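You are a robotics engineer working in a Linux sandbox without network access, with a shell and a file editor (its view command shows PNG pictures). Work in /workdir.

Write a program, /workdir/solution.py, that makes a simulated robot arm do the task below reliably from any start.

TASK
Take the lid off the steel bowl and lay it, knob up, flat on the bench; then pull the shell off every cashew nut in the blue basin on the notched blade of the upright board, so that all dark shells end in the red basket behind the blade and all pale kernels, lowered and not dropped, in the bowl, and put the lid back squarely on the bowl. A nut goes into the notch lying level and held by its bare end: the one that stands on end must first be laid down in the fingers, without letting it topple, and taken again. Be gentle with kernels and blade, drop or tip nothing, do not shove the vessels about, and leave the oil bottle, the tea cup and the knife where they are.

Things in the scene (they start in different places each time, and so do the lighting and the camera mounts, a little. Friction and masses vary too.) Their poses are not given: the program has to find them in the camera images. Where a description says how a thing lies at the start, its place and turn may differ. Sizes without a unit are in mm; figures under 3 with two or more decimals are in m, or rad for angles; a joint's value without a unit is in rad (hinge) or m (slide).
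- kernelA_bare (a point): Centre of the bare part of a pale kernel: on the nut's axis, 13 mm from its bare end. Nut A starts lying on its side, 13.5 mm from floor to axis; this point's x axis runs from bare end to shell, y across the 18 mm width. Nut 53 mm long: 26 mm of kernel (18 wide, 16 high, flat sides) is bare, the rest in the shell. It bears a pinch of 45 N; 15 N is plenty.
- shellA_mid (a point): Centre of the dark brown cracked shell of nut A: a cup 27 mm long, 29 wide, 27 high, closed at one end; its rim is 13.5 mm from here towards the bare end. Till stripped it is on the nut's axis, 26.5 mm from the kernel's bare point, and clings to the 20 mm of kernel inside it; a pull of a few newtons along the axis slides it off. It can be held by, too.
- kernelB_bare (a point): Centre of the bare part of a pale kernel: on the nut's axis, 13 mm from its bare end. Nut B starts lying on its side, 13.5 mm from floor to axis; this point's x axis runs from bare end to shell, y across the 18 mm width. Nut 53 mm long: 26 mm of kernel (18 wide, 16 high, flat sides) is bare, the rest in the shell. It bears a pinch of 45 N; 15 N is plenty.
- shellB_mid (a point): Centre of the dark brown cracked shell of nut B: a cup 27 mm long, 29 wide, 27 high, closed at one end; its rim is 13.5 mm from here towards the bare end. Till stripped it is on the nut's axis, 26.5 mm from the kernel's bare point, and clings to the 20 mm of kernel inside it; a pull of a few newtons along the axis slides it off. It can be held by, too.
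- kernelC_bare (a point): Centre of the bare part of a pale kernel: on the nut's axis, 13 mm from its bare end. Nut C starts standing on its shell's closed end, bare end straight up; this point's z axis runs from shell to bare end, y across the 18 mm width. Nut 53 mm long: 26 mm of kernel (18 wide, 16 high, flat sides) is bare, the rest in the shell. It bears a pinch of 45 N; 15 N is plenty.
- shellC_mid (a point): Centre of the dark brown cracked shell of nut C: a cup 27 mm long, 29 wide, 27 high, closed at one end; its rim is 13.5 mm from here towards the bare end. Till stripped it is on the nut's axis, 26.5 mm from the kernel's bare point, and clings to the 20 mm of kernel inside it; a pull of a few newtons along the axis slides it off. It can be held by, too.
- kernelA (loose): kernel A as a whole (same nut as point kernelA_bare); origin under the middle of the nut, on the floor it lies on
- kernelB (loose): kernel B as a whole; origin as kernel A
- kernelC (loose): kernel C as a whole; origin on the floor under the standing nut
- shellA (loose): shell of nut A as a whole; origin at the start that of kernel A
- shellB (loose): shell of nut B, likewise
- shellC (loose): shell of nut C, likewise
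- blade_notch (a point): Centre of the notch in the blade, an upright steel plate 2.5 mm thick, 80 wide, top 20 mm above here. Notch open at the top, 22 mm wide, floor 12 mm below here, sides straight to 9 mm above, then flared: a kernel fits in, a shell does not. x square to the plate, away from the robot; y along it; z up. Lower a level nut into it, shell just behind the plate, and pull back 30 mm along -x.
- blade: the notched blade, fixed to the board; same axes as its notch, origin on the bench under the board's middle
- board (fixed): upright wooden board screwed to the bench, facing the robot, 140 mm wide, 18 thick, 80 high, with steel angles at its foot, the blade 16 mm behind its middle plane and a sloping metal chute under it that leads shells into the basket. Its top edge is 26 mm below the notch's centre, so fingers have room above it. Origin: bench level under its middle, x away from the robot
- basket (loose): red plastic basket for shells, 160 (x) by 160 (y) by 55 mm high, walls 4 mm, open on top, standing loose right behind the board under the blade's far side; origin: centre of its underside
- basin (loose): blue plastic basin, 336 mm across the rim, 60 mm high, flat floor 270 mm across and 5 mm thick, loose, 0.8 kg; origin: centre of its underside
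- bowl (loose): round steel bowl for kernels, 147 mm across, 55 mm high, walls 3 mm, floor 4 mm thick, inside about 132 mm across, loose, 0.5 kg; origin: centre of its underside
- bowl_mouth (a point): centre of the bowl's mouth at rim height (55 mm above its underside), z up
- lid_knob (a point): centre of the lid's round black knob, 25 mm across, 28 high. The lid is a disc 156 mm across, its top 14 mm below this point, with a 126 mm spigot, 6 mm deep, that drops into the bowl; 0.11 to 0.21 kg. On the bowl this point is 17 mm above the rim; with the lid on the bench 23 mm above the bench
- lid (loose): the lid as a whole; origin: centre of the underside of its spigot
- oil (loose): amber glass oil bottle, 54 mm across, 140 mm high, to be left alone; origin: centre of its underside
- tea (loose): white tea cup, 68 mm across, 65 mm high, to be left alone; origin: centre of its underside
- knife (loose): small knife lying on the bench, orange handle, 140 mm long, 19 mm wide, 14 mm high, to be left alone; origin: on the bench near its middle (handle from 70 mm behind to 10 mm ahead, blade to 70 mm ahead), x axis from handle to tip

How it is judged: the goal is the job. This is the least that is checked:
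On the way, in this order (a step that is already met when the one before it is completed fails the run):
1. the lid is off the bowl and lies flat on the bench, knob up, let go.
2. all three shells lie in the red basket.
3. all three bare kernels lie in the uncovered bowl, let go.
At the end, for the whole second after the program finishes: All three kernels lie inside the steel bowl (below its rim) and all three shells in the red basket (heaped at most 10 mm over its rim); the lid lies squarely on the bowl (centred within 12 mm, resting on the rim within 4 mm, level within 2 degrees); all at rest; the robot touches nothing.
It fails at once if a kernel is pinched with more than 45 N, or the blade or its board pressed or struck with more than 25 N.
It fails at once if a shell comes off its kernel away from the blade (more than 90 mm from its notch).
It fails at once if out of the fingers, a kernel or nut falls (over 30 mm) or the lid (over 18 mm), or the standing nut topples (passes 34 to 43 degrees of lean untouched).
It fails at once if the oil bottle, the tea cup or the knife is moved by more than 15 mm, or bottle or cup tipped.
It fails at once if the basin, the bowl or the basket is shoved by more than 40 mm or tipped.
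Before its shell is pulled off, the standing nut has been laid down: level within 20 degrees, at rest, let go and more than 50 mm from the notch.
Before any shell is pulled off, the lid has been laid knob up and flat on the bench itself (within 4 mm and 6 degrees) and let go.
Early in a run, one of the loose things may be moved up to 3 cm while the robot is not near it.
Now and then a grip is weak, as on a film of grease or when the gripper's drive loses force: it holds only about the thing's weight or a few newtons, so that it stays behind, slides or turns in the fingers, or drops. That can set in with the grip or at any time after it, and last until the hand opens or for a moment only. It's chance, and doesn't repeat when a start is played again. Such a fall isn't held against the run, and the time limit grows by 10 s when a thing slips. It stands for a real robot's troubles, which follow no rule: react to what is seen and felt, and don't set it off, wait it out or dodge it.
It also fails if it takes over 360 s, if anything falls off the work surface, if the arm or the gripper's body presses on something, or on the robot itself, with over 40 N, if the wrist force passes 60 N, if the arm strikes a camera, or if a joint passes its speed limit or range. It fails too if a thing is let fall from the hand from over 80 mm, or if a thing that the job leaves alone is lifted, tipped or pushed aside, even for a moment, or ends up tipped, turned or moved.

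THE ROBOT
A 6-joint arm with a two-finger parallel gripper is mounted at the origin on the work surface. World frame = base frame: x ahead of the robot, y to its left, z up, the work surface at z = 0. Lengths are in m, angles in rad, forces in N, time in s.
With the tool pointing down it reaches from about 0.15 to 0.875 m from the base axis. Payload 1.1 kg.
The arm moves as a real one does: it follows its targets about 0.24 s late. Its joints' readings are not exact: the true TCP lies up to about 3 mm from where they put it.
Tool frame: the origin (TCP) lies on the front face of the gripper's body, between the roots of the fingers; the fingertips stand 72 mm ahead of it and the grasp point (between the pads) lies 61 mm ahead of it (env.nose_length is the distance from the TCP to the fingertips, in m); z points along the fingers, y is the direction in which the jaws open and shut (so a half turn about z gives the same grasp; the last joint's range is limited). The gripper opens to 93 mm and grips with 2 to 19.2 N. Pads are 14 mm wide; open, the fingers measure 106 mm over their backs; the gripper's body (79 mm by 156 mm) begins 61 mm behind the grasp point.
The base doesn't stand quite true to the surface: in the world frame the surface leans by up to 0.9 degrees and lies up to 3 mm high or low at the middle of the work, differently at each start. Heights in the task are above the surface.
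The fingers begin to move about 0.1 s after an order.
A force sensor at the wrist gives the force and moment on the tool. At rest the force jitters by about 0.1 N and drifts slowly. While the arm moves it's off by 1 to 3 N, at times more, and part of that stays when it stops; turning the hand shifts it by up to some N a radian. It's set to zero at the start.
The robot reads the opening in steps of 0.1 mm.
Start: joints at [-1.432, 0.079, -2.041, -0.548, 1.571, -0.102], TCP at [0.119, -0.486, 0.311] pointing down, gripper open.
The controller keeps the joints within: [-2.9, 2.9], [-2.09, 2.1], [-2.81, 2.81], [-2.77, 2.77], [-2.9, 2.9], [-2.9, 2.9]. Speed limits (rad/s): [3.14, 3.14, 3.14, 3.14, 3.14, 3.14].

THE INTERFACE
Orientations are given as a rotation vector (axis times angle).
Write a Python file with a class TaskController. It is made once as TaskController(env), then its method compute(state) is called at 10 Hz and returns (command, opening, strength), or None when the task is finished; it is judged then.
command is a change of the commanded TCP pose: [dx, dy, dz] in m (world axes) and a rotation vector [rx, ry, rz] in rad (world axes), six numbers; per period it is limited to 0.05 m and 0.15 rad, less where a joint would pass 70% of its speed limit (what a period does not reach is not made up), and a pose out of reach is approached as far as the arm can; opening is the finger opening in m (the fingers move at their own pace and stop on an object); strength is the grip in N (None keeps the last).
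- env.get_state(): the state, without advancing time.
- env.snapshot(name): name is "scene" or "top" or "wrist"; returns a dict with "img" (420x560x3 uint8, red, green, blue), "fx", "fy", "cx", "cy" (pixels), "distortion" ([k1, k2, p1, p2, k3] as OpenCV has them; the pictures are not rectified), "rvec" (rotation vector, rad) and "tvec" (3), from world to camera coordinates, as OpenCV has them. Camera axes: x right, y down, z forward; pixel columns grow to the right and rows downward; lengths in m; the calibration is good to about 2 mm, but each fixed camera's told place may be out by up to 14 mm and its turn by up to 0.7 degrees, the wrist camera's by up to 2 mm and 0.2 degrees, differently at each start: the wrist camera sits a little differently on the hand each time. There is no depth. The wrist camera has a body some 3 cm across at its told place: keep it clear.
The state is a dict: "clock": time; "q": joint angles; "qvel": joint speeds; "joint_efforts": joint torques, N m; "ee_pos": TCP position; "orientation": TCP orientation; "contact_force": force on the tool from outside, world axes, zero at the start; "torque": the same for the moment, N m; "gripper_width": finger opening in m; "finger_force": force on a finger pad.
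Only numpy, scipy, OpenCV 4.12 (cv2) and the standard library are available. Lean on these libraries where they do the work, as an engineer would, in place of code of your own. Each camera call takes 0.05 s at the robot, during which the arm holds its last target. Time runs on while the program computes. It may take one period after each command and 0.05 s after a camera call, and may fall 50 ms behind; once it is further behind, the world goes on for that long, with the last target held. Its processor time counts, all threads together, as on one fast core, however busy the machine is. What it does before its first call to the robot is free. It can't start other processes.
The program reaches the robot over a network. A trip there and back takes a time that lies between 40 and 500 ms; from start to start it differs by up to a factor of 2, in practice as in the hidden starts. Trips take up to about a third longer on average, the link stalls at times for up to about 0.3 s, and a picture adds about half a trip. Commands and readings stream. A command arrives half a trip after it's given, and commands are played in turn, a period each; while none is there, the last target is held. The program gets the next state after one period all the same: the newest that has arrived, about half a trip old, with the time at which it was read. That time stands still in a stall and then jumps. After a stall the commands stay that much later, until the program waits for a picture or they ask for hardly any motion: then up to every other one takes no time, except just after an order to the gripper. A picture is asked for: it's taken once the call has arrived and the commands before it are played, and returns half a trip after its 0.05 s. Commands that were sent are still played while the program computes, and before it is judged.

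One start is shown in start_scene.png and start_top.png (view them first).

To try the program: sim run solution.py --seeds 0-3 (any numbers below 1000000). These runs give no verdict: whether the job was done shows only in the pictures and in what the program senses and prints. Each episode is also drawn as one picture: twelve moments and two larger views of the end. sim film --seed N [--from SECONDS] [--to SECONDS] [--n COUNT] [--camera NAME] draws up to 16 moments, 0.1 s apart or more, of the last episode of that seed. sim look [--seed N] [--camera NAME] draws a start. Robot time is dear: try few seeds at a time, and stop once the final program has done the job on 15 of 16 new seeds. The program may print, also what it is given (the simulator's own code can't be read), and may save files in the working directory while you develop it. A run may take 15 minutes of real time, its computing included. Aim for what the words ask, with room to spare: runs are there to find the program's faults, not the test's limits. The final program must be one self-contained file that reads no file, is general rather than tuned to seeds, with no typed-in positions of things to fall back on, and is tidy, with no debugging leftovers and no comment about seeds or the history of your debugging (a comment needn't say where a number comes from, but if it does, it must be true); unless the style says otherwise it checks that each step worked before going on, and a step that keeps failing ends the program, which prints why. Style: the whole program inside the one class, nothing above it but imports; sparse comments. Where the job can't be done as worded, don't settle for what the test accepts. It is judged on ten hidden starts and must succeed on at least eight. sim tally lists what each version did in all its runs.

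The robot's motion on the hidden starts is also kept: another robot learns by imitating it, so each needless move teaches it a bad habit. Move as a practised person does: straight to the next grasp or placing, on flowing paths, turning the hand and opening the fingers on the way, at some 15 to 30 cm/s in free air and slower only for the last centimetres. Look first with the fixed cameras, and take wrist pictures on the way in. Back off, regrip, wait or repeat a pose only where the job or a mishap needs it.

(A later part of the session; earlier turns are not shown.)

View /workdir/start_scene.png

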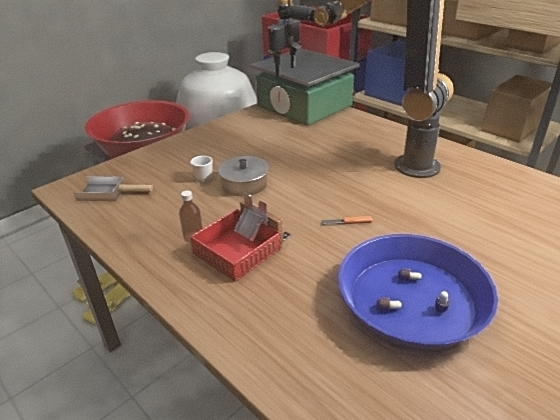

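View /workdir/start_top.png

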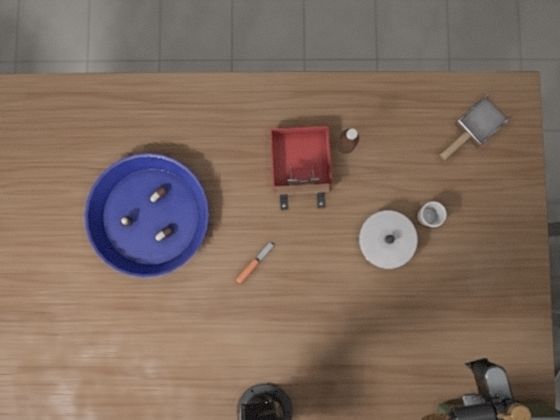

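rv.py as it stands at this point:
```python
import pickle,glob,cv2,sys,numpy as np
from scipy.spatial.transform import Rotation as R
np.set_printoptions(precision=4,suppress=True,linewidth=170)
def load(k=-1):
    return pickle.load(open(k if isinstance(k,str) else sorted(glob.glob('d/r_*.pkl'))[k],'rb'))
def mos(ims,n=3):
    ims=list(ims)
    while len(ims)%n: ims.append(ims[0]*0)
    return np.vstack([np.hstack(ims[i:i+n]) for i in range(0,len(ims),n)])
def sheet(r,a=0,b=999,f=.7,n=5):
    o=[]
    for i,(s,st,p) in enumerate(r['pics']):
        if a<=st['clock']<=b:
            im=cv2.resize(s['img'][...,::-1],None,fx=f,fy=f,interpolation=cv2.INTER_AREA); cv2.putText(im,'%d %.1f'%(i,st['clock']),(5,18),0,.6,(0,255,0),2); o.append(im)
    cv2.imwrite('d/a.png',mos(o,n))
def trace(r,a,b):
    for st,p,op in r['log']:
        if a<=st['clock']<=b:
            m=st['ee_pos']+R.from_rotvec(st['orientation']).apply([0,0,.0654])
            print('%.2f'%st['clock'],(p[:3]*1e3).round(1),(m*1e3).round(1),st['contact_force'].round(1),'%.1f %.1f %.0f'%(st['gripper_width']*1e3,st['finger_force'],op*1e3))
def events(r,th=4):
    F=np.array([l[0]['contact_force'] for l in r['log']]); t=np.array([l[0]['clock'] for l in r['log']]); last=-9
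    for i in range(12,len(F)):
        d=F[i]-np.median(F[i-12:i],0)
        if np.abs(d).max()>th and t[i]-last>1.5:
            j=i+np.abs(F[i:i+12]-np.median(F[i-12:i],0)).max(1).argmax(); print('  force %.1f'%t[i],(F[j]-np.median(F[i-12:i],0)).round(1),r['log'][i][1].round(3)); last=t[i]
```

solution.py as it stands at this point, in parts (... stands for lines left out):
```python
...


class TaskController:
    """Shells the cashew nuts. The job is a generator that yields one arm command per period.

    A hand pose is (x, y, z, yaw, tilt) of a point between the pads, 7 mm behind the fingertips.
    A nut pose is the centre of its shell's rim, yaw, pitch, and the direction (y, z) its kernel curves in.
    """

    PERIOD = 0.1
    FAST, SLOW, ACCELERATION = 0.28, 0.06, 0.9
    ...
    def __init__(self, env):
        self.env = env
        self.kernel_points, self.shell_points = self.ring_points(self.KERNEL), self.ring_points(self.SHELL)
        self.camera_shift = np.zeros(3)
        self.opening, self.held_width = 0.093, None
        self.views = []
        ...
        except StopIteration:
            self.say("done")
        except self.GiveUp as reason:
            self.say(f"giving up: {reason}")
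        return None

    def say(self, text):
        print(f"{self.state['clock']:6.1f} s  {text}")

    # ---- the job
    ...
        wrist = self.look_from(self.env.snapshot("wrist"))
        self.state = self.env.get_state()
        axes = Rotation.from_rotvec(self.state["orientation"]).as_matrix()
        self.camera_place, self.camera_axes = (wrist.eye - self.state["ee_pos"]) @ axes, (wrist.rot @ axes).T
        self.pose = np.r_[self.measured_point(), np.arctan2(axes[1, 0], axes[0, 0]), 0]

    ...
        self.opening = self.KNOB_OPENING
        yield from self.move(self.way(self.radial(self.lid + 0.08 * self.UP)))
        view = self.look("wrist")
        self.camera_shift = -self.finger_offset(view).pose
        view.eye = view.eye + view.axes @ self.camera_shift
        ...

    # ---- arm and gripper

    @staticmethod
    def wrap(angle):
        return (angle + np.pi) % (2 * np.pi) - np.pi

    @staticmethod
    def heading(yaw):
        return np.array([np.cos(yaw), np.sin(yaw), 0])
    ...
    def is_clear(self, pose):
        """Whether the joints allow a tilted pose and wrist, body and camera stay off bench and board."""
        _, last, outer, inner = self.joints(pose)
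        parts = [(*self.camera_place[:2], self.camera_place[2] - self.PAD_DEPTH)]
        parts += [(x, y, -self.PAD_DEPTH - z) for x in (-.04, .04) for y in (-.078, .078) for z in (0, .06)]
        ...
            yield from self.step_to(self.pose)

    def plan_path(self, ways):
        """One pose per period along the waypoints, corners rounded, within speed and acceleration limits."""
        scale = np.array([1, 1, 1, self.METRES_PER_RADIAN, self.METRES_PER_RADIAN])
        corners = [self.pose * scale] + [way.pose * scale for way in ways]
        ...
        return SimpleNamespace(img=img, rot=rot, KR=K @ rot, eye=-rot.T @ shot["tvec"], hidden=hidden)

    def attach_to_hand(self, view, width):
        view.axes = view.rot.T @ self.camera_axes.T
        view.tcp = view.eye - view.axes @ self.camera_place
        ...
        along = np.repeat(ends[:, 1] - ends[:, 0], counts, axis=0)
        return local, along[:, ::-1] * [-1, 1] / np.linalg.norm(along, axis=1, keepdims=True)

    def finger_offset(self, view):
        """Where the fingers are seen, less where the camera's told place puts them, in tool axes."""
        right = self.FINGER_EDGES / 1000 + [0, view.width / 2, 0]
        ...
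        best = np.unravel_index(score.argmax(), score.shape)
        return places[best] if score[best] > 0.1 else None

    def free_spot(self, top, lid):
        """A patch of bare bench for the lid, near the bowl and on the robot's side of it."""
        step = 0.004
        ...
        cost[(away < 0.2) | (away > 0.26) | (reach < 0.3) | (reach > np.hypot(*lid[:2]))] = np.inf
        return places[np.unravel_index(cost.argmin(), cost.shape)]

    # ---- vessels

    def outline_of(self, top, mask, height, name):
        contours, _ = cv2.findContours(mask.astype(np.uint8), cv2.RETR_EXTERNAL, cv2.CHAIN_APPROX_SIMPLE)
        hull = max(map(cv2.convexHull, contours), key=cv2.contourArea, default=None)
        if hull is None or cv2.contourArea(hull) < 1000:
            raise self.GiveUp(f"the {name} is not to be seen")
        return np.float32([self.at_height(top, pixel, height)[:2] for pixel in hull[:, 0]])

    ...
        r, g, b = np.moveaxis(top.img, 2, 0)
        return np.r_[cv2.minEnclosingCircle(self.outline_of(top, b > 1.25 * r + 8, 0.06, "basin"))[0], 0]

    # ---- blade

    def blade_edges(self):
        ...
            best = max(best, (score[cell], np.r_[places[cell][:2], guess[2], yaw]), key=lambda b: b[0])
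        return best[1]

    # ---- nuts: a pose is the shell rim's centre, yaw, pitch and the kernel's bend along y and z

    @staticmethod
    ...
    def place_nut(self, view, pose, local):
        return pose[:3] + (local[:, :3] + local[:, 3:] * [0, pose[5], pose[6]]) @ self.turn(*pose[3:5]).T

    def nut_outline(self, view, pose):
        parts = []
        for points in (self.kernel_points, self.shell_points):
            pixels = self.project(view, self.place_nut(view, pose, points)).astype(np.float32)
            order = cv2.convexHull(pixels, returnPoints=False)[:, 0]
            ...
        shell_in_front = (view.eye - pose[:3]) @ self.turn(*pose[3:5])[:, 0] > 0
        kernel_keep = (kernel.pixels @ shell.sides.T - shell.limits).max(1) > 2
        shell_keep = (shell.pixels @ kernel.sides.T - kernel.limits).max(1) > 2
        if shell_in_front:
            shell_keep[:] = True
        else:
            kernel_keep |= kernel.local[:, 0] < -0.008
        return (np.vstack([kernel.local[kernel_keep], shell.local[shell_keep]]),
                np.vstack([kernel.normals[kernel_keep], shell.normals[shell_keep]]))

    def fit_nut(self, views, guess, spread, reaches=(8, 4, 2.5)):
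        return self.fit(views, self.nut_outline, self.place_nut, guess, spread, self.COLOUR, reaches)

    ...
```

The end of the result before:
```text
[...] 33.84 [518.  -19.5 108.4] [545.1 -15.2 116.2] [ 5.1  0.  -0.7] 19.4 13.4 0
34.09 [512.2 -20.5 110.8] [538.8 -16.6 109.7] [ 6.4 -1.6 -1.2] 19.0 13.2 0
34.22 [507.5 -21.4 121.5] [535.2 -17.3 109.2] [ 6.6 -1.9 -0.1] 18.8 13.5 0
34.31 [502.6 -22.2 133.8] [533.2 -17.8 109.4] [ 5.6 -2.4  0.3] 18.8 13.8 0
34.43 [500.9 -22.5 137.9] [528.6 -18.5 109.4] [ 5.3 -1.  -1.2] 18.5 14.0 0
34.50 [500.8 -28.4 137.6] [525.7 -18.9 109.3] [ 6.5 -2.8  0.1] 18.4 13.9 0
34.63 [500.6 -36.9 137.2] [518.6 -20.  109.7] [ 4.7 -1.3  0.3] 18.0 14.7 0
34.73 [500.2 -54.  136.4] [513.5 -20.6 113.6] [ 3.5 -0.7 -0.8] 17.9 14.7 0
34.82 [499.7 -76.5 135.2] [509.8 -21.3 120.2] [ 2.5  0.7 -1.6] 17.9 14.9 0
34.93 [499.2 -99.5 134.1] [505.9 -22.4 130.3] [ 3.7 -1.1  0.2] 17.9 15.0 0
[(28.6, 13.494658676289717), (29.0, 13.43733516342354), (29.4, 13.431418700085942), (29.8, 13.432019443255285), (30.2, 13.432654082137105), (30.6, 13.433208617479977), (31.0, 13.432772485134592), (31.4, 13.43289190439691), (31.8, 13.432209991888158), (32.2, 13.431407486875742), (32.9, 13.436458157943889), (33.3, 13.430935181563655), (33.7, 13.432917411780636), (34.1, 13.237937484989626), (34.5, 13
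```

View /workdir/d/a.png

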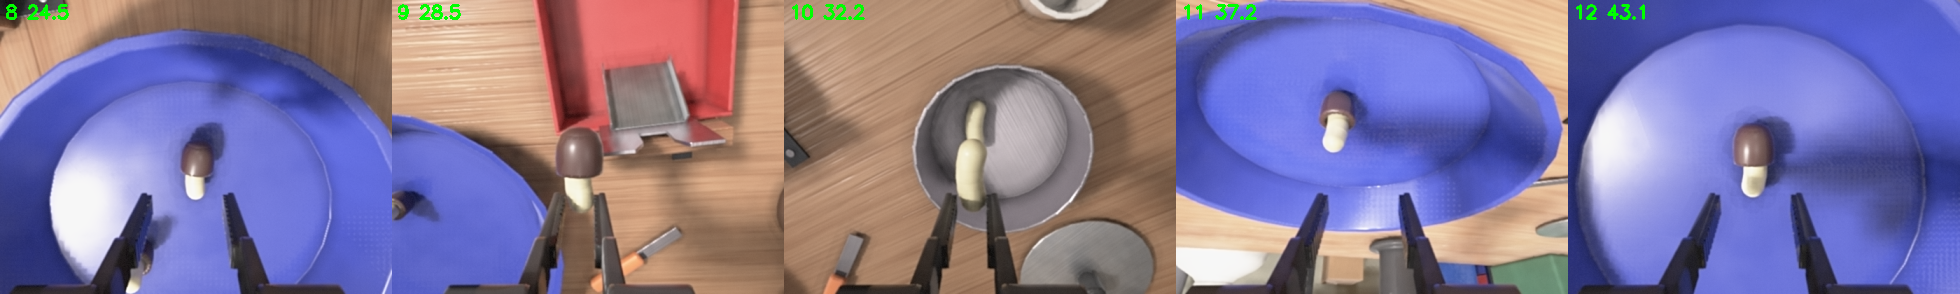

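```bash
cd /workdir; cp solution.py v1.py; cat > solution.py <<'E'
from itertools import product
from types import SimpleNamespace

import cv2
import numpy as np
from scipy.optimize import least_squares
from scipy.spatial.transform import Rotation


class TaskController:
    """Shells the cashew nuts. The job is a generator that yields one arm command per period.

    Hand pose: x, y, z of a point between the pads 7 mm behind the fingertips, yaw, tilt about the jaw axis.
    Nut pose: x, y, z of the centre of the shell's rim, yaw, pitch, and the direction (y, z) the kernel curves in.
    Lid pose: x, y, z of the centre of its top, and its lean towards x and y.
    """

    PERIOD = 0.1
    FAST, SLOW, ACCELERATION = 0.28, 0.06, 0.9
    METRES_PER_RADIAN = 0.22
    ATTEMPTS = 6
    GRIP_FORCE = 15.0
    PAD_DEPTH = 0.0654
    NUT_OPENING, KNOB_OPENING, BOWL_OPENING = 0.042, 0.052, 0.03
    UP = np.array([0.0, 0.0, 1.0])

    LID_RADIUS, LID_ON_BENCH, LID_ON_BOWL, KNOB_HOLD = 0.0776, 0.009, 0.058, 0.012
    BOWL_RADIUS, BOWL_HEIGHT = 0.0732, 0.055
    NOTCH_HEIGHT = 0.106
    LYING_HEIGHT, STANDING_HEIGHT, BARE_HEIGHT = 0.0135, 0.027, 0.008
    HOLD_FROM_RIM, STANDING_HOLD_FROM_RIM, BLADE_FROM_RIM = 0.017, 0.015, 0.0045
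    PICK_TILT = np.radians(40)
    BOWL_SLOTS = [(0, 0.025), (0, -0.025), (-0.03, 0)]
    # Board, blade and chute as boxes about the notch: centre x, half length, half width, top above the bench.
    BOARD_BOXES = np.array([[-.016, .009, .07, .08], [0, .002, .04, .126], [.015, .015, .03, .095], [.05, .02, .03, .07]])

    # Round sections in mm: distance from the shell's rim, radius, sideways offset of the centre.
    KERNEL = [(-26, 1.5, 1), (-25, 4, 1), (-23, 6.5, 1), (-20, 7.9, 1), (-16, 8.4, .5), (-8, 8.4, -.7), (0, 8, -1.4)]
    KERNEL_INSIDE = [(0, 8, -1.4), (9, 8, -.3), (14, 7.5, .8), (17, 6.2, 1), (19, 4, 1), (20, 1.5, 1)]
    SHELL = [(0.2, 13.7, 0), (7, 13.9, 0), (16, 13, 0), (22, 11.1, 0), (25.4, 7.2, 0), (26.6, 3.5, 0)]
    # Edges of the +y finger in mm: tool x, distance from the pad's face, tool z.
    FINGER_EDGES = np.array([[[-7, 0, 68], [-7, 0, 35]], [[5, 0, 71], [-6, 0, 71]], [[7, 9.5, 38], [6, 5.5, 70]],
                             [[6, 5, 72.4], [6, 3, 72.4]], [[6, 2, 71], [6, .5, 71]]])
    # What counts as an edge: any change of colour, or a signed change going outwards.
    COLOUR = np.array([[.15, .7, -.5], [.15, -.7, -.2], [.15, 0, .7]])
    BRIGHTER = np.full((3, 1), 1 / 3)
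    LESS_BLUE = np.array([[0.], [0.], [-1.]])

    class Mishap(Exception):
        """A step went wrong and may be tried again."""

    class GiveUp(Exception):
        """The job cannot go on."""

    def __init__(self, env):
        self.env = env
        self.kernel_points, self.shell_points = self.ring_points(self.KERNEL), self.ring_points(self.SHELL)
        self.inside_points = self.ring_points(self.KERNEL_INSIDE)
        self.camera_shift = None
        self.opening = self.KNOB_OPENING
        self.held = None
        self.lost_at = None
        self.nuts = []
        self.steps = self.job()

    def compute(self, state):
        self.state = state
        try:
            return next(self.steps), self.opening, self.GRIP_FORCE
        except StopIteration:
            self.say("done")
        except self.GiveUp as reason:
            self.say(f"giving up: {reason}")
        return None

    def say(self, text):
        print(f"{self.state['clock']:6.1f} s  {text}")

    # ---- the job

    def job(self):
        yield from self.persist("looking over the bench", self.survey)
        yield from self.persist("taking the lid off", self.uncover)
        yield from self.persist("finding the blade and the nuts", self.find_work)
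        while self.nuts:
            yield from self.persist("shelling a nut", self.shell_nut)
            self.nuts.pop(0)
        yield from self.persist("putting the lid on", self.cover)

    def persist(self, name, step):
        for attempt in range(self.ATTEMPTS):
            try:
                if attempt:
                    yield from self.wait_until_still()
                yield from step(again=attempt > 0)
                self.say(f"{name}: ok")
                return
            except self.Mishap as mishap:
                self.say(f"{name}: {mishap}")
        raise self.GiveUp(f"{name} failed {self.ATTEMPTS} times")

    def survey(self, again):
        top, wrist = self.look("top"), self.make_view(self.env.snapshot("wrist"))
        self.state = self.env.get_state()
        axes = Rotation.from_rotvec(self.state["orientation"]).as_matrix()
        self.camera_place, self.camera_axes = (wrist.eye - self.state["ee_pos"]) @ axes, (wrist.rot @ axes).T
        self.pose = np.r_[self.measured_point(), np.arctan2(axes[1, 0], axes[0, 0]), 0]
        self.lid = self.spot_lid(top, np.array([0.45, 0, self.LID_ON_BOWL]), 0.48)
        self.bowl = None
        self.lid_way = self.free_spot(top, self.lid) - self.lid * [1, 1, 0]
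        basket, yaw = self.spot_basket(top)
        self.notch = np.r_[basket - 0.078 * self.heading(yaw) + self.NOTCH_HEIGHT * self.UP, yaw]
        yield from ()

    # ---- the lid

    def uncover(self, again):
        lid = yield from self.approach_lid(again)
        if self.bowl is None:
            self.bowl = lid[:3] - self.LID_ON_BOWL * self.UP
        clear_of_bowl = np.linalg.norm(lid[:2] - self.bowl[:2]) > 0.16
        if clear_of_bowl and lid[2] < self.bowl[2] + self.LID_ON_BENCH + 0.004 and np.hypot(*lid[3:]) < 0.05:
            return
        yield from self.carry_lid(lid, self.bowl + self.lid_way + self.LID_ON_BENCH * self.UP, 0.003)

    def cover(self, again):
        seat = self.bowl + self.LID_ON_BOWL * self.UP
        lid = yield from self.approach_lid(again)
        if not self.is_seated(lid, seat):
            yield from self.carry_lid(lid, seat, 0.0015)
            yield from self.move(self.way(self.above(self.pose, 0.075)))
            if not self.is_seated(self.locate_lid(self.look("wrist"), 0.03, anywhere=False), seat):
                raise self.Mishap("the lid does not sit squarely")

    @staticmethod
    def is_seated(lid, seat):
        return np.linalg.norm(lid[:2] - seat[:2]) < 0.0045 and abs(lid[2] - seat[2]) < 0.0025

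    def approach_lid(self, again):
        if self.held:
            yield from self.land(self.above(self.pose, -0.08), 0.08, 0.0)
            yield from self.release(self.KNOB_OPENING)
        if self.lost_at is not None:
            self.lid, self.lost_at = np.r_[self.lost_at[:2], self.bowl[2] + 0.035], None
        yield from self.travel(self.radial(self.lid + (0.11 if again else 0.08) * self.UP), opening=self.KNOB_OPENING)
        return self.locate_lid(self.look("wrist"), 0.1 if again else 0.06, anywhere=again and self.bowl is not None)

    def carry_lid(self, lid, goal, doubt):
        lean = np.hypot(*lid[3:])
        knob = np.r_[lid[:3] + self.KNOB_HOLD * np.r_[lid[3:], 1], self.pose[3], 0]
        if lean > 0.08:
            knob[3] += self.wrap(2 * (np.arctan2(lid[4], lid[3]) - knob[3])) / 2
            knob[4] = np.arctan(lid[3:] @ self.heading(knob[3])[:2])
        yield from self.move(self.way(self.back_off(knob, 0.035), blend=0.02), self.way(knob, 0.1))
        yield from self.grip(0.022, 0.03)
        down = self.radial(goal + self.KNOB_HOLD * self.UP)
        height = self.bowl[2] + self.LID_ON_BOWL + self.KNOB_HOLD + 0.03
        lifted = np.r_[knob[:2] + 0.02 * lid[3:], height, knob[3], 0]
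        yield from self.land(down, doubt, 0.005, self.way(lifted, 0.15, 0.015),
                             self.way(self.at_z(down, height), blend=0.02 if goal[2] < lid[2] - 0.02 else 0.012))
        self.lid = np.r_[goal[:2], self.pose[2] - self.KNOB_HOLD]
        yield from self.release(self.KNOB_OPENING)

    # ---- the nuts

    def find_work(self, again):
        if again:
            self.notch[:2] += 0.02 * self.heading(self.state["clock"])[:2]
        yield from self.travel(self.at_notch(-0.05, 0, 0.065))
        view, top = self.look("wrist"), self.look("top")
        blade = self.fit_blade([view], self.spot_blade(view, self.notch), [.01, .01, .006, .1])
        if blade.share < 0.6:
            raise self.Mishap("the blade is not to be seen")
        self.notch, self.blade_views = blade.pose, [view]
        self.bench = self.notch[2] - self.NOTCH_HEIGHT
        top.eye = top.eye + self.lid - self.spot_lid(top, self.lid, 0.05)
        self.top, self.basin, self.floor = top, self.spot_basin(top), self.bench + 0.005
        ends = sorted(self.spot_ends(top, self.basin + self.floor * self.UP, 0.13)[:3], key=lambda end: -end.shell)
        if len(ends) < 3:
            raise self.Mishap("fewer than three nuts are to be seen")
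        lying = sorted((end.lying for end in ends[:2]), key=lambda pose: abs(self.wrap(pose[3] - self.pose[3])))
        self.nuts = [SimpleNamespace(pose=pose, kind=kind, views=[], home=pose[:2])
                     for pose, kind in zip([*lying, ends[2].standing], ["lying", "lying", "standing"])]

    def shell_nut(self, again):
        nut = self.nuts[0]
        if self.held:
            yield from self.put_in_bowl(nut) if nut.kind == "bare" else self.set_down(nut)
        if self.lost_at is not None:
            yield from self.search(nut)
        if nut.kind == "in bowl":
            return
        if nut.kind != "standing" or not nut.views:
            yield from self.approach(nut, 0.07)
        if nut.kind == "standing":
            yield from self.lay_down(nut)
        yield from self.pick(nut)
        if nut.kind == "lying":
            yield from self.strip(nut)
        yield from self.put_in_bowl(nut)

    def approach(self, nut, height):
        """Look at the nut from just above where it will be taken."""
        over = self.radial(nut.pose[:3]) if nut.kind == "standing" else self.choose_hold(nut)
        yield from self.travel(self.above(over, height), opening=self.NUT_OPENING)
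        view = self.look("wrist")
        for other in self.nuts[1:]:
            self.track(other, view)
        if not self.track(nut, view):
            self.lost_at = nut.pose[:3]
            raise self.Mishap("the nut is not where it was")
        if self.in_basin(nut.pose) and nut.kind == "lying":
            self.floor = nut.pose[2] - self.LYING_HEIGHT

    def in_basin(self, pose):
        return np.linalg.norm(pose[:2] - self.basin[:2]) < 0.14

    def choose_hold(self, nut):
        """The hand pose that takes a lying nut by its bare end; turned about or leaning only if room is short."""
        point = nut.pose[:3] - self.HOLD_FROM_RIM * self.heading(nut.pose[3]) + 0.002 * self.UP * (nut.kind == "bare")
        base = self.joints(np.r_[point, 0, 0])[0]
        for tilt, about in product((0, -0.35, 0.35, -0.65, 0.65), (0, np.pi)):
            hold = np.r_[point, base + np.clip(self.wrap(nut.pose[3] + about - base), -2.87, 2.87), tilt]
            if self.is_clear(hold) and self.is_clear(self.above(hold, 0.04)):
                return hold
        raise self.GiveUp("the nut lies where the hand cannot get at it")

    def pick(self, nut):
        if nut.kind == "standing":
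            raise self.Mishap("the nut is still standing")
        hold = self.choose_hold(nut)
        nut.views = []
        yield from self.move(self.way(self.above(hold, 0.025), blend=0.015), self.way(hold, 0.08))
        yield from self.grip(0.014, 0.024)
        self.held.plain = hold[4] == 0 and abs(self.wrap(hold[3] - nut.pose[3])) < 1
        if nut.kind == "lying" and not self.held.plain:
            raise self.Mishap("this hold will not do for the notch")

    def lay_down(self, nut):
        take, lay = self.plan_lay_down(nut.pose)
        yield from self.travel(self.above(self.back_off(take, 0.04), 0.015), opening=self.NUT_OPENING)
        if not self.track(nut, self.look("wrist")) or nut.kind != "standing" or len(nut.views) < 2:
            nut.views = []
            raise self.Mishap("the standing nut is not where it was")
        take[:3] = nut.pose[:3] + self.STANDING_HOLD_FROM_RIM * self.UP
        take[3] += self.wrap(4 * (self.spin_of(nut.pose) - take[3])) / 4
        nut.views = []
        yield from self.move(self.way(self.back_off(take, 0.022)), self.way(take, self.SLOW))
        yield from self.grip(0.014, 0.026)
        if self.in_basin(take):
            ways = [self.way(self.above(take, 0.022), 0.12, 0.012), self.way(self.above(lay, 0.035), blend=0.025)]
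        else:
            ways = self.route(self.above(lay, 0.1), 0.04)
        yield from self.land(lay, 0.0, 0.0, *ways)
        nut.pose = np.r_[lay[:3] + self.STANDING_HOLD_FROM_RIM * self.heading(lay[3]), lay[3], 0, 0, 0]
        nut.kind, nut.home = "lying", nut.pose[:2]
        yield from self.release(self.NUT_OPENING)
        yield from self.approach(nut, 0.04)

    @staticmethod
    def spin_of(standing):
        """The yaw of a hand that closes across the kernel's width, which is the plane it curves in."""
        return standing[3] + np.arctan2(standing[6], -standing[5])

    def plan_lay_down(self, standing):
        """Hand poses for taking the standing nut and for laying it down, with room all round and least turning."""
        options = []
        radial = np.arctan2(self.basin[1], self.basin[0])
        for quarter in range(4):
            yaw = radial + self.wrap(self.spin_of(standing) + quarter * np.pi / 2 - radial)
            take = np.r_[standing[:3] + self.STANDING_HOLD_FROM_RIM * self.UP, yaw, self.PICK_TILT]
            if not all(self.is_clear(self.back_off(take, gap), 0.35) for gap in (0, 0.04)):
                continue
            for lay_yaw in radial + np.arange(-2.0, 2.1, 0.25):
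                point = self.basin + 0.025 * self.heading(lay_yaw) + (self.floor + self.LYING_HEIGHT) * self.UP
                turning = 0.5 * abs(yaw - self.pose[3]) + abs(lay_yaw - yaw) + abs(lay_yaw - self.notch[3])
                options.append((turning + 6 * (quarter % 2), take, np.r_[point, lay_yaw, self.PICK_TILT - np.pi / 2]))
        for _, take, lay in sorted(options, key=lambda option: option[0]):
            between = np.linspace(self.above(take, 0.02), self.above(lay, 0.03), 5) if self.in_basin(take) else []
            if all(map(self.is_clear, [lay, *between])):
                return take, lay
        raise self.GiveUp("there is no room to lay the standing nut down")

    def at_notch(self, x, y, z, yaw=0.0):
        return np.r_[self.notch[:3] + self.turn(self.notch[3]) @ [x, y, z], self.notch[3] + yaw, 0]

    def strip(self, nut):
        reach = self.HOLD_FROM_RIM - self.BLADE_FROM_RIM
        side = np.sign((self.pose[:3] - self.notch[:3]) @ self.turn(self.notch[3])[:, 1])
        post = self.at_notch(-reach, 0.045 * side, 0.048)
        self.held.needs_firm_grip = True
        rise = 0.075 if self.in_basin(self.pose) else post[2] - self.pose[2] + 0.02
        yield from self.move(self.way(self.above(self.pose, rise), 0.22, 0.05),
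                             self.way(self.at_z(0.4 * self.pose + 0.6 * post, post[2]), blend=0.06), self.way(post))
        view = self.look("wrist")
        held = self.nut_in_hand(view, "lying")
        if not held.in_place:
            raise self.Mishap("the nut lies askew in the fingers")
        self.hide(view, self.place_nut(view, held.pose, 1.15 * np.vstack([self.kernel_points, self.shell_points])))
        blade = self.fit_blade([*self.blade_views, view], self.notch, [.005, .005, .005, .05])
        if blade.share > 0.6:
            self.notch, self.blade_views = blade.pose, [*self.blade_views, view]
        skew = held.skew / 2 if abs(held.skew) > 0.06 else 0.0
        yield from self.move(self.way(self.at_notch(-reach, -reach * skew, 0.044, -skew), 0.15, 0.015),
                             self.way(self.at_notch(-reach, -reach * skew, 0, -skew), self.SLOW), limit=9)
        yield from self.hold(1)
        self.held.needs_firm_grip = False
        nut.kind = "unsure"
        self.onward = [self.way(self.at_notch(-reach - 0.034, -reach * skew, 0, -skew), 0.05, 0.005),
                       self.way(self.at_notch(-reach - 0.048, 0, 0.03), blend=0.02)]

    def put_in_bowl(self, nut):
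        post = self.radial(self.bowl + 0.12 * self.UP)
        yield from self.move(*(self.onward + [self.way(post)] if nut.kind == "unsure" else self.route(post)))
        view = self.look("wrist")
        bare, shelled = self.nut_in_hand(view, "bare"), self.nut_in_hand(view, "lying")
        if nut.kind == "unsure" and shelled.has_shell:
            nut.kind = "lying"
            raise self.Mishap("the shell is still on")
        nut.kind = "bare"
        self.held.doubtful |= not bare.in_place
        self.locate_bowl(view)
        x, y = self.BOWL_SLOTS[-len(self.nuts)]
        down = np.r_[self.bowl + self.turn(post[3]) @ [x, y, 0.004 + self.BARE_HEIGHT + 0.0005], post[3], 0]
        yield from self.land(down, 0.0, 0.0, self.way(self.above(down, 0.065), blend=0.03))
        yield from self.release(self.BOWL_OPENING)
        nut.kind = "in bowl"

    def set_down(self, nut):
        """Put a badly held nut back in its place in the basin, to be taken again."""
        self.held.needs_firm_grip, self.held.doubtful = False, True
        radial = np.arctan2(nut.home[1], nut.home[0])
        turn = self.pose[3] - radial
        yaw = radial + (np.clip(turn, -2, 2) if self.held.plain else np.copysign(np.pi / 2, turn))
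        nut_yaw = yaw + (np.pi if abs(self.wrap(self.held.pose[3] - nut.pose[3])) > 1.5 else 0)
        nut.pose = np.r_[nut.home, self.floor + self.LYING_HEIGHT, nut_yaw, 0, 0, 0]
        nut.kind = "lying"
        down = np.r_[nut.pose[:3] - self.HOLD_FROM_RIM * self.heading(nut_yaw), yaw, self.pose[4]]
        yield from self.land(down, 0.0, 0.0, *self.route(self.above(down, 0.075), 0.02))
        yield from self.release(self.NUT_OPENING)

    def search(self, nut):
        """Look for a dropped nut or kernel: where it was lost, then along the whole of its way."""
        posts = [self.lost_at, self.at_notch(0.07, 0, 0), self.at_notch(-0.1, 0, 0), self.basin, self.bowl]
        kinds = {"bare": ["bare"], "unsure": ["lying", "standing", "bare"]}.get(nut.kind, ["lying", "standing"])
        for post in posts[:1] + sorted(posts[1:], key=lambda p: np.linalg.norm(p[:2] - self.lost_at[:2])):
            centre = np.r_[post[:2], self.bench + 0.003]
            yield from self.travel(self.radial(centre * [0.96, 0.96, 1] + 0.17 * self.UP), opening=0.09)
            view = self.look("wrist")
            found = [self.identify(view, end, kinds) for end in self.spot_ends(view, centre, 0.17)]
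            found = [f for f in found if f.share > 0.7
                     and all(np.linalg.norm(f.pose[:2] - other.pose[:2]) > 0.03 for other in self.nuts[1:])]
            stray = [f for f in found if np.linalg.norm(f.pose[:2] - self.bowl[:2]) > 0.07 or f.kind != "bare"]
            if stray:
                best = min(stray, key=lambda f: f.misfit)
                nut.pose, nut.kind, nut.views, self.lost_at = best.pose, best.kind, [view], None
                return
            if len(found) > 3 - len(self.nuts):
                nut.kind, self.lost_at = "in bowl", None
                return
        raise self.GiveUp("the dropped nut is nowhere to be seen")

    # ---- poses

    @staticmethod
    def wrap(angle):
        return (angle + np.pi) % (2 * np.pi) - np.pi

    @staticmethod
    def heading(yaw):
        return np.array([np.cos(yaw), np.sin(yaw), 0])

    @staticmethod
    def turn(yaw, pitch=0.0):
        return Rotation.from_euler("ZY", [yaw, pitch]).as_matrix()

    @staticmethod
    def hand_rotation(pose):
        return Rotation.from_euler("ZYX", [pose[3], pose[4], np.pi])

    @staticmethod
    def radial(point):
        return np.r_[point, np.arctan2(point[1], point[0]), 0]

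    @staticmethod
    def above(pose, height):
        return pose + [0, 0, height, 0, 0]

    @staticmethod
    def at_z(pose, z):
        return np.r_[pose[:2], z, pose[3:]]

    def back_off(self, pose, distance):
        return np.r_[pose[:3] - self.hand_rotation(pose).apply([0, 0, distance]), pose[3:]]

    def measured_point(self):
        return self.state["ee_pos"] + Rotation.from_rotvec(self.state["orientation"]).apply([0, 0, self.PAD_DEPTH])

    def joints(self, pose):
        """The angles of the first and last joint, and the places of the outer and inner wrist joint."""
        outer = self.back_off(pose, self.PAD_DEPTH + 0.129)[:3]
        base = np.arctan2(outer[1], outer[0]) - np.arcsin(0.051 / np.hypot(*outer[:2]))
        upright = Rotation.from_euler("z", -base) * self.hand_rotation(pose) * Rotation.from_euler("x", np.pi)
        pitch, _, spin = upright.as_euler("YXZ")
        return base, -spin, outer, outer - self.turn(base, pitch) @ [0.148, 0, 0]

    def is_clear(self, pose, spare_turn=0.0):
        """Whether the arm can take the pose with its wrist, body and camera off bench, board and bottle."""
        _, last, outer, inner = self.joints(pose)
        body = list(product((-.04, 0, .04), np.linspace(-.078, .078, 7), (0, -.03, -.06)))
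        parts = pose[:3] + self.hand_rotation(pose).apply(np.vstack([body, self.camera_place]) - self.PAD_DEPTH * self.UP)
        parts, radii = np.vstack([parts, outer, inner]), np.r_[np.full(len(body), 0.006), 0.03, 0.06, 0.06]
        x, y, z = ((parts - self.notch[:3] + self.NOTCH_HEIGHT * self.UP) @ self.turn(self.notch[3])).T
        gaps = [np.linalg.norm(np.c_[np.abs(x - middle) - length, np.abs(y) - width, z - top].clip(0), axis=1)
                for middle, length, width, top in self.BOARD_BOXES]
        return (abs(last) < 2.88 - spare_turn and inner[2] > self.bench + 0.135 and np.hypot(*inner[:2]) < 0.73
                and np.all(np.min(gaps, axis=0) > radii))

    # ---- arm and gripper

    def way(self, pose, speed=FAST, blend=0.01):
        return SimpleNamespace(pose=np.array(pose, float), speed=speed, blend=blend)

    def route(self, goal, extra=0.0):
        """Waypoints to a pose: up out of any vessel, and in an arch over what stands between."""
        leg = goal - self.pose
        length = np.hypot(*leg[:2]) + 1e-9
        if length < 0.06:
            rise = [self.way(self.above(self.pose, min(0.02, leg[2] / 2)), blend=0.015)] if leg[2] > 0.01 else []
            return rise + [self.way(goal)]
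        share = (self.notch[:2] - self.pose[:2]) @ leg[:2] / length ** 2
        passes = np.linalg.norm(self.pose[:2] + np.clip(share, 0, 1) * leg[:2] - self.notch[:2]) < 0.13
        near = np.linalg.norm(self.pose[:2] - self.notch[:2]) < 0.11
        arch = self.notch[2] + 0.06 + extra
        clear = arch if near else 0.1 + extra
        ways = [self.way(self.at_z(self.pose, clear), blend=0.02 if near else 0.035)] if self.pose[2] < clear - 0.015 else []
        for s in (share - 0.09 / length, share + 0.09 / length) if passes else ():
            if 0.1 < s < 0.9:
                ways.append(self.way(self.at_z(self.pose + s * leg, max(arch, self.pose[2] + s * leg[2])), blend=0.08))
        return ways + [self.way(goal)]

    def plan_path(self, ways):
        """One pose per period along the waypoints, corners rounded, within speed and acceleration limits."""
        scale = np.array([1, 1, 1, self.METRES_PER_RADIAN, self.METRES_PER_RADIAN])
        corners = [self.pose * scale] + [way.pose * scale for way in ways]
        points, speed = [corners[0]], [0.0]
        for before, corner, after, way, following in zip(corners, corners[1:], corners[2:], ways, ways[1:]):
            back, ahead = (min(0.5, way.blend / (np.linalg.norm(p - corner) + 1e-9)) * (p - corner)
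                           for p in (before, after))
            u = np.linspace(0, 1, 16)[1:, None]
            points += [*np.linspace(points[-1], corner + back, 30)[1:], *(corner + (1 - u) ** 2 * back + u ** 2 * ahead)]
            speed += [way.speed] * 29 + list(np.linspace(way.speed, following.speed, 15))
        points = np.vstack([points, np.linspace(points[-1], corners[-1], 30)[1:]])
        speed = np.r_[speed, [ways[-1].speed] * 29]
        distinct = np.r_[True, np.linalg.norm(np.diff(points, axis=0), axis=1) > 1e-7]
        points, speed = points[distinct], speed[distinct]
        if len(points) < 3:
            return [ways[-1].pose]
        legs = np.diff(points, axis=0)
        length = np.linalg.norm(legs, axis=1)
        bend = np.linalg.norm(np.diff(legs / length[:, None], axis=0), axis=1) * 2 / (length[1:] + length[:-1])
        speed[1:-1] = np.minimum(speed[1:-1], np.sqrt(self.ACCELERATION / (bend + 1e-9)))
        speed[-1] = 0
        for i in range(len(length)):
            speed[i + 1] = min(speed[i + 1], np.sqrt(speed[i] ** 2 + 2 * self.ACCELERATION * length[i]))
        for i in reversed(range(len(length))):
            speed[i] = min(speed[i], np.sqrt(speed[i + 1] ** 2 + 2 * self.ACCELERATION * length[i]))
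        times = np.r_[0, np.cumsum(2 * length / (speed[1:] + speed[:-1]))]
        ticks = np.linspace(0, times[-1], int(times[-1] / self.PERIOD) + 2)[1:]
        return np.column_stack([np.interp(ticks, times, column) for column in points.T]) / scale

    def step_to(self, pose):
        old, self.pose = self.pose, pose
        shift = self.back_off(pose, self.PAD_DEPTH)[:3] - self.back_off(old, self.PAD_DEPTH)[:3]
        yield np.r_[shift, (self.hand_rotation(pose) * self.hand_rotation(old).inv()).as_rotvec()]
        if self.state["clock"] > self.forces_clock:
            self.forces, self.forces_clock = [*self.forces[-14:], self.state["contact_force"][2]], self.state["clock"]
        if self.held:
            self.feel_grip()

    def feel_grip(self):
        held = self.held
        if self.state["gripper_width"] < 0.011:
            self.held, self.lost_at = None, self.measured_point()
            if np.linalg.norm(self.lost_at - held.pose[:3]) < 0.035:
                self.lost_at = None
            raise self.Mishap("it slipped out of the fingers")
        if self.state["finger_force"] < 0.4 * self.GRIP_FORCE:
            held.doubtful = True
            if np.linalg.norm(self.pose[:3] - held.pose[:3]) < 0.018:
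                self.held, self.opening = None, held.opening
                raise self.Mishap("the grip went weak")
            if held.needs_firm_grip:
                raise self.Mishap("the grip went weak")

    def push(self):
        """The upward force on the tool, over its recent level."""
        return self.forces[-1] - np.median(self.forces)

    def hold(self, periods):
        for _ in range(periods):
            yield from self.step_to(self.pose)

    def wait_until_still(self):
        for _ in range(12):
            yield from self.hold(1)
            if np.linalg.norm(self.measured_point() - self.pose[:3]) < 0.003:
                break

    def move(self, *ways, limit=14):
        for pose in self.plan_path(ways):
            yield from self.step_to(pose)
            if self.push() > limit and self.pose[2] < self.measured_point()[2]:
                yield from self.step_to(self.at_z(self.pose, min(self.measured_point()[2] + 0.004, self.pose[2] + 0.045)))
                raise self.Mishap("the hand met something")

    def travel(self, goal, opening=None):
        for pose in self.plan_path(self.route(goal)):
            if opening and pose[2] > min(0.075, goal[2] - 0.02):
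                self.opening = opening
            yield from self.step_to(pose)

    def land(self, down, early, late, *ways):
        """Follow the ways and lower the held thing to down; from early above to late below it, feel for the touch."""
        speed = 0.008
        for pose in self.plan_path([*ways, self.way(self.above(down, early + 0.012), 0.2),
                                    self.way(self.above(down, early), 0.04)]):
            if self.held.doubtful and pose[2] < down[2] + 0.025 and np.linalg.norm(pose[:2] - down[:2]) < 0.003:
                speed, late = 0.015, late + 0.002
                break
            yield from self.step_to(pose)
        while self.pose[2] > down[2] - late + 1e-4:
            if self.push() > 3.5 and self.measured_point()[2] < self.pose[2] + 0.012:
                yield from self.step_to(self.at_z(down, max(self.pose[2], self.measured_point()[2] - 0.001)))
                break
            yield from self.step_to(self.at_z(down, self.pose[2] - speed * self.PERIOD))

    def grip(self, narrowest, widest):
        yield from self.hold(2)
        opening, self.opening, width = self.opening, 0.0, self.opening
        for _ in range(20):
            yield from self.hold(1)
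            last, width = width, self.state["gripper_width"]
            if width < 0.011 or self.state["finger_force"] > 0.5 * self.GRIP_FORCE and abs(last - width) < 0.0004:
                break
        self.say(f"grip {width:.4f} {self.state['finger_force']:.1f}")
        if not narrowest < width < widest or self.state["finger_force"] < 0.5 * self.GRIP_FORCE:
            yield from self.release(opening)
            raise self.Mishap("the fingers got no proper hold")
        self.held = SimpleNamespace(pose=self.pose, opening=opening, plain=True, doubtful=False, needs_firm_grip=False)

    def release(self, opening):
        self.held = None
        yield from self.hold(2)
        self.opening, width = opening, self.state["gripper_width"]
        for _ in range(15):
            yield from self.hold(1)
            if self.state["gripper_width"] > min(width + 0.002, opening - 0.001):
                return
        raise self.GiveUp("the fingers do not open")

    # ---- pictures

    def look(self, name):
        view = self.make_view(self.env.snapshot(name))
        if name == "wrist":
            self.attach_to_hand(view, self.env.get_state()["gripper_width"])
        return view

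    def make_view(self, shot):
        K = np.array([[shot["fx"], 0, shot["cx"]], [0, shot["fy"], shot["cy"]], [0, 0, 1]])
        rot = Rotation.from_rotvec(shot["rvec"]).as_matrix()
        img = cv2.undistort(shot["img"], K, np.asarray(shot["distortion"])).astype(np.float32)
        img *= np.clip(110 / (np.median(img[::8, ::8]) + 1), 1, 2.5)
        hidden = np.ones(img.shape[:2], np.uint8)
        hidden[6:-6, 6:-6] = 0
        return SimpleNamespace(img=img, rot=rot, KR=K @ rot, eye=-rot.T @ shot["tvec"], hidden=hidden)

    def attach_to_hand(self, view, width):
        """Add the hand's pose to a wrist view, correct the camera's place by the fingers, and mask them."""
        view.axes = view.rot.T @ self.camera_axes.T
        view.tcp = view.eye - view.axes @ self.camera_place
        if self.camera_shift is None:
            fingers = self.fit_fingers(view, width)
            self.camera_shift = -fingers.pose if fingers.share > 0.5 else None
        if self.camera_shift is not None:
            view.eye = view.eye + view.axes @ self.camera_shift
        for side in (1, -1):
            corners = [(x, side * (width / 2 + y), z) for z, thick, half in ((.074, .008, .009), (.01, .022, .013))
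                       for x in (-half, half) for y in (-.001, thick)]
            self.hide(view, view.tcp + corners @ view.axes.T)

E
python3 - <<'E'
v=open('/workdir/v1.py').read()
def cut(a,b): return v[v.index(a):v.index(b)]
s=cut("    def hide(","    def finger_offset")
s+='''    def fit_fingers(self, view, width):
        """Where the fingers are seen, less where the camera's told place puts them, in tool axes."""
        right = self.FINGER_EDGES / 1000 + [0, width / 2, 0]
        edges = np.vstack([right, right[:, ::-1] * [1, -1, 1]])

        def place(v, p, local):
            return v.tcp + (local + p) @ v.axes.T

        return self.fit([view], lambda v, p: self.edge_outline(v, edges, place, p, 0.001), place,
                        np.zeros(3), [0.0015] * 3, self.BRIGHTER, (7, 4, 2, 2))

    def fit_disc(self, view, guess, radius, spread):
        angles = np.linspace(0, 2 * np.pi, 90, endpoint=False)
        ring = radius * np.c_[np.cos(angles), np.sin(angles), 0 * angles]

        def place(v, p, local):
            return p[:3] + Rotation.from_rotvec([-p[4], p[3], 0]).apply(local)

        def outline(v, p):
            pixels = self.project(v, place(v, p, ring))
            along = np.roll(pixels, 1, 0) - np.roll(pixels, -1, 0)
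            return ring, along[:, ::-1] * [1, -1] / np.linalg.norm(along, axis=1, keepdims=True)

        return self.fit([view], outline, place, guess, spread, self.COLOUR, (14, 7, 3, 2))

    # ---- seeing lid and vessels

    def spot_disc(self, view, around, half, radius, knob):
        """The best grey disc near the given place and at its height, and its score; knob weighs a dark middle."""
        step = 0.003
        img, places = self.plan_view(view, around, half + 0.1, step)
        value = img.max(2) + 1
        saturation = (1 - img.min(2) / value) * (value > 1)
        distance = np.hypot(*np.mgrid[-30:31, -30:31]) * step

        def mean(layer, inner, outer):
            ring = ((distance >= inner) & (distance < outer)).astype(np.float32)
            return cv2.filter2D(layer, -1, ring / ring.sum())

        score = (mean(saturation, radius + .002, radius + .01) - mean(saturation, radius - .012, radius - .003)
                 - mean(saturation, .03, .066) + knob * (1 - mean(value, 0, .012) / mean(value, .03, .066)))
        score[np.abs(places - around).max(2) > half] = -1
        best = np.unravel_index(score.argmax(), score.shape)
        return places[best], score[best]

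    def spot_lid(self, view, around, half):
        place, score = self.spot_disc(view, around, half, self.LID_RADIUS, 0.4)
        if score < 0.1:
            raise self.Mishap("the lid is not to be seen")
        return place

    def locate_lid(self, view, half, anywhere):
        """The lid's pose; if it may lie anywhere, also try it on the bench, on the bowl and leaning between."""
        rough = self.spot_lid(view, self.lid, half)
        guesses = [(np.r_[rough, 0, 0], 0.003)]
        if anywhere:
            outward = (rough - self.bowl)[:2] / (np.linalg.norm((rough - self.bowl)[:2]) + 1e-6)
            guesses = [(np.r_[self.at_height(view, self.project(view, rough), self.bowl[2] + z), lean * outward], slack)
                       for z, lean, slack in ((.009, 0, .003), (.06, 0, .003), (.06, 0, .05), (.035, .35, .1), (.05, .5, .1))]
        fits = [self.fit_disc(view, guess, self.LID_RADIUS, [.01, .01, .01, slack, slack]) for guess, slack in guesses]
        best = fits[np.argmin([fit.misfit + 0.5 * slack for fit, (_, slack) in zip(fits, guesses)])]
        self.say(f"lid {best.pose} {best.share:.2f}")
        if best.share < 0.6:
            raise self.Mishap("the lid's rim is not to be made out")
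        self.lid = best.pose[:3]
        return best.pose

    def locate_bowl(self, view):
        """Follow the bowl if it has been moved since its lid was found."""
        rough, _ = self.spot_disc(view, self.bowl + self.BOWL_HEIGHT * self.UP, 0.04, self.BOWL_RADIUS, 0)
        rim = self.fit_disc(view, np.r_[rough, 0, 0], self.BOWL_RADIUS, [.01, .01, .0005, .002, .002])
        self.say(f"bowl {(rim.pose[:3] - self.bowl) * 1000} {rim.share:.2f}")
        if rim.share > 0.7 and np.linalg.norm(rim.pose[:2] - self.bowl[:2]) > 0.002:
            self.bowl = np.r_[rim.pose[:2], self.bowl[2]]

'''
s+=cut("    def free_spot","    # ---- vessels")+cut("    def outline_of","    # ---- nuts: a pose")+"    # ---- seeing nuts\n\n"+cut("    @staticmethod\n    def ring_points","    def fit_nut")
s=s.replace('raise self.GiveUp(f"the {name}','raise self.Mishap(f"the {name}').replace("# ---- blade","# ---- seeing the blade")
s=s.replace("def nut_outline(self, view, pose):","def nut_outline(self, view, pose, bare):").replace("for points in (self.kernel_points, self.shell_points):","for points in (self.kernel_points, self.inside_points if bare else self.shell_points):")
s=s.replace('''        if shell_in_front:
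''','''        if bare:
            kernel_keep, shell_keep = kernel.local[:, 0] < -0.002, shell.local[:, 0] > 0.002
        elif shell_in_front:
''')
s+='''    def fit_nut(self, views, guess, kind, spread=None):
        if spread is None:
            spread = [.01, .01, .004] + ([1e-4, .005, 2, 2] if kind == "standing" else [.3, .005, 1, .5])
        fit = self.fit(views, lambda v, p: self.nut_outline(v, p, kind == "bare"), self.place_nut, guess, spread,
                       self.COLOUR, (8, 4, 2.5))
        fit.kind = kind
        return fit

    def spot_ends(self, view, floor, radius):
        """Pale patches within radius of floor, best first, with the rough pose each kind of nut would have."""
        step = 0.002
        img, places = self.plan_view(view, floor + self.LYING_HEIGHT * self.UP, radius + 0.045, step)
        unusual = np.linalg.norm(img - cv2.medianBlur(img.clip(0, 255).astype(np.uint8), 37), axis=2)
        unusual = (unusual / 45).clip(0, 1) * (self.sample(view.hidden, self.project(view, places), 1) == 0)
        r, g, b = np.moveaxis(img + 10, 2, 0)
        pale = ((g / b - 0.96) / 0.06).clip(0, 1) * ((1.17 - r / g) / 0.08).clip(0, 1) * (g / 150).clip(0, 1)
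        brown = ((r / g - 1.05) / 0.1).clip(0, 1) * ((2 - r / g) / 0.2).clip(0, 1) * (b / r < 1.3)
        pale, brown = (pale * unusual).astype(np.float32), (brown * unusual).astype(np.float32)
        score = cv2.GaussianBlur(pale, None, 2.5) - cv2.GaussianBlur(pale, None, 9)
        score[np.linalg.norm(places - floor, axis=2) > radius] = 0
        brown = cv2.GaussianBlur(brown, None, 3)
        yaws = np.linspace(-np.pi, np.pi, 72, endpoint=False)
        ways = np.c_[np.cos(yaws), np.sin(yaws), 0 * yaws]
        _, patches = cv2.connectedComponents((pale > 0.4).astype(np.uint8))
        ends = []
        while score.max() > 0.2 and len(ends) < 8:
            cell = np.unravel_index(score.argmax(), score.shape)
            distance = np.linalg.norm(places - places[cell], axis=2)
            shell = self.sample(brown, (cell + ways[:, :2] * 0.027 / step)[:, ::-1])
            k, pixel = shell.argmax(), self.project(view, places[cell])
            patch = (patches == patches[cell]) & (distance < 0.045)
            (row, column), _ = middle, axes = cv2.PCACompute(np.float32(places[patch][:, :2]), None)[0][0], None
            ends.append(SimpleNamespace(
                place=places[cell], score=score[cell], shell=shell[k],
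                lying=np.r_[places[cell] + 0.0135 * ways[k], yaws[k], 0, 0, 0],
                standing=np.r_[self.at_height(view, pixel, floor[2] + 0.044)[:2], floor[2] + self.STANDING_HEIGHT,
                               0, np.pi / 2, 0, 0],
                bare=self.bare_pose(view, places[patch], floor[2])))
            score[patch | (distance < 0.018)] = 0
            score[np.linalg.norm(places - places[cell] - 0.027 * ways[k], axis=2) < 0.016 * (shell[k] > 0.4)] = 0
        return ends

    def bare_pose(self, view, patch, floor):
        along_x, along_y, x, y = cv2.fitLine(np.float32(patch[:, :2]), cv2.DIST_L2, 0, 0.01, 0.01)[:, 0]
        middle = self.at_height(view, self.project(view, np.r_[x, y, patch[0, 2]]), floor + self.BARE_HEIGHT)
        yaw = self.wrap(2 * np.arctan2(along_y, along_x)) / 2
        return np.r_[middle + 0.003 * self.heading(yaw), yaw, 0, 0, 0]

    def identify(self, view, end, kinds):
        """The best fit to a pale patch among the given kinds; the first kind wins a close call."""
        fits = [self.fit_nut([view], getattr(end, kind), kind) for kind in kinds]
        return min(fits, key=lambda fit: fit.misfit + 0.1 * (fit.kind != kinds[0]))

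    def track(self, nut, view):
        """Find the nut again near where it was, and refine its pose with the earlier views that still agree."""
        support = nut.pose[2] - {"lying": self.LYING_HEIGHT, "standing": self.STANDING_HEIGHT,
                                 "bare": self.BARE_HEIGHT}[nut.kind]
        if self.in_basin(nut.pose):
            support = self.floor
        end = self.place_nut(view, nut.pose, np.array([[-0.015, 0, 0, 0]]))[0]
        seen_at = self.at_height(view, self.project(view, end), support + self.LYING_HEIGHT)
        if view.eye[2] < end[2] + 0.02 or np.linalg.norm(seen_at - view.eye) > 0.4:
            return False
        kinds = {"lying": ["lying", "standing"], "standing": ["standing", "lying"], "bare": ["bare"]}[nut.kind]
        fits = [self.identify(view, end, kinds) for end in self.spot_ends(view, np.r_[seen_at[:2], support], 0.055)[:2]]
        fits += [self.fit_nut([view], nut.pose, nut.kind)] if nut.views else []
        best = min(fits, key=lambda fit: fit.misfit + 3 * np.linalg.norm(fit.pose[:2] - nut.pose[:2]), default=None)
        if best is not None: self.say(f"track {best.kind} {best.pose} {best.share:.2f} {best.misfit:.2f} moved {(best.pose[:3] - nut.pose[:3]) * 1000}")
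        if best is None or best.share < 0.65:
            return False
        unmoved = best.kind == nut.kind and np.linalg.norm(best.pose[:2] - nut.pose[:2]) < 0.006
        nut.views = [*nut.views, view] if unmoved else [view]
        nut.pose, nut.kind = best.pose, best.kind
        if len(nut.views) > 1:
            together = self.fit_nut(nut.views, best.pose, best.kind)
            self.say(f"  joint {together.pose} {together.share:.2f}")
            nut.pose = together.pose if together.share > 0.65 else best.pose
        return True

    def nut_in_hand(self, view, kind):
        """Fit a nut or bare kernel between the fingers, and say whether it still lies as it was taken."""
        yaw = np.arctan2(view.axes[1, 0], view.axes[0, 0])
        guess = np.r_[view.tcp + view.axes @ [self.HOLD_FROM_RIM, 0, self.PAD_DEPTH], yaw, 0, 0, 0]
        fit = self.fit_nut([view], guess, kind, [.004, .004, .003, .1, .1, 1, 1])
        x, _, z = (fit.pose[:3] - guess[:3]) @ view.axes
        fit.skew = fit.pose[3] - yaw
        across_sight = 0.89 * x + 0.45 * z
        fit.in_place = (fit.share > 0.5 and abs(across_sight - 0.0005) < 0.0028 and abs(z) < 0.005
                        and abs(fit.pose[4]) < 0.2 and abs(fit.skew) < 0.2)
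        fit.has_shell = False
        self.say(f"held {kind} {x * 1000:.1f} {z * 1000:.1f} {across_sight * 1000:.1f} {(fit.pose - guess)[3:].round(2)} {fit.share:.2f} {fit.misfit:.2f}")
        return fit
'''
s=s.replace("            (row, column), _ = middle, axes = cv2.PCACompute(np.float32(places[patch][:, :2]), None)[0][0], None\n","")
open('/workdir/solution.py','a').write(s)
s=open('/workdir/solution.py').read()
s=s.replace("        self.nuts = []\n","        self.nuts = []\n        self.forces, self.forces_clock = [0.0], 0.0\n",1)
open('/workdir/solution.py','w').write(s)
E
sed -i 's/look_from/make_view/g' tail.py
cat > off.py <<'E'
from rv import *
from solution import TaskController as TC
def mk(r):
    T=TC(None); T.state={'clock':0}
    for k in('camera_place','camera_axes','camera_shift','notch','bowl','basin','floor','lid','bench'):
        if k in r['at']: setattr(T,k,r['at'][k])
    return T
def V(T,r,i):
    s,st,p=r['pics'][i]; v=T.make_view(s); v.p=p; v.w=st['gripper_width']; v.t=st['clock']; v.wrist=s['fx']<400
    if v.wrist: T.attach_to_hand(v,v.w)
    return v
def draw(T,v,pts,s=2,half=(70,70)):
    px=T.project(v,pts); c=px.mean(0)
    im=cv2.resize(cv2.getRectSubPix(v.img.clip(0,255).astype('uint8'),(2*half[0],2*half[1]),tuple(map(float,c))),None,fx=s,fy=s,interpolation=cv2.INTER_CUBIC)[...,::-1].copy()
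    for u in (px-c+half)*s-.5: cv2.circle(im,tuple(np.round(u).astype(int)),1,(0,255,0),-1)
    return im
E
cat > t3.py <<'E'
from off import *
out=[];tops=[]
for k in range(7):
    r=load(k);T=mk(r);print('run',k); b=T.bowl.copy()
    tops.append(cv2.resize(r['pics'][-1][0]['img'][115:215,220:340,::-1],None,fx=2.3,fy=2.3,interpolation=cv2.INTER_CUBIC))
    for i in range(2,len(r['pics'])):
        v=V(T,r,i)
        if v.wrist and v.w<.021:
            a=T.nut_in_hand(v,'bare');c=T.nut_in_hand(v,'lying')
            if np.linalg.norm(v.p[:2]-b[:2])<.01:
                T.bowl=b.copy();T.locate_bowl(v); out.append(draw(T,v,T.place_nut(v,a.pose,T.nut_outline(v,a.pose,True)[0]),1.6,(60,90)))
                print('     in bowl',[(round(float(e.score),2),round(float(T.identify(v,e,['bare']).share),2)) for e in T.spot_ends(v,b+[0,0,.004],.06)])
cv2.imwrite('d/a.png',mos(out,10));cv2.imwrite('d/b.png',mos(tops,7))
E
python3 t3.py
```

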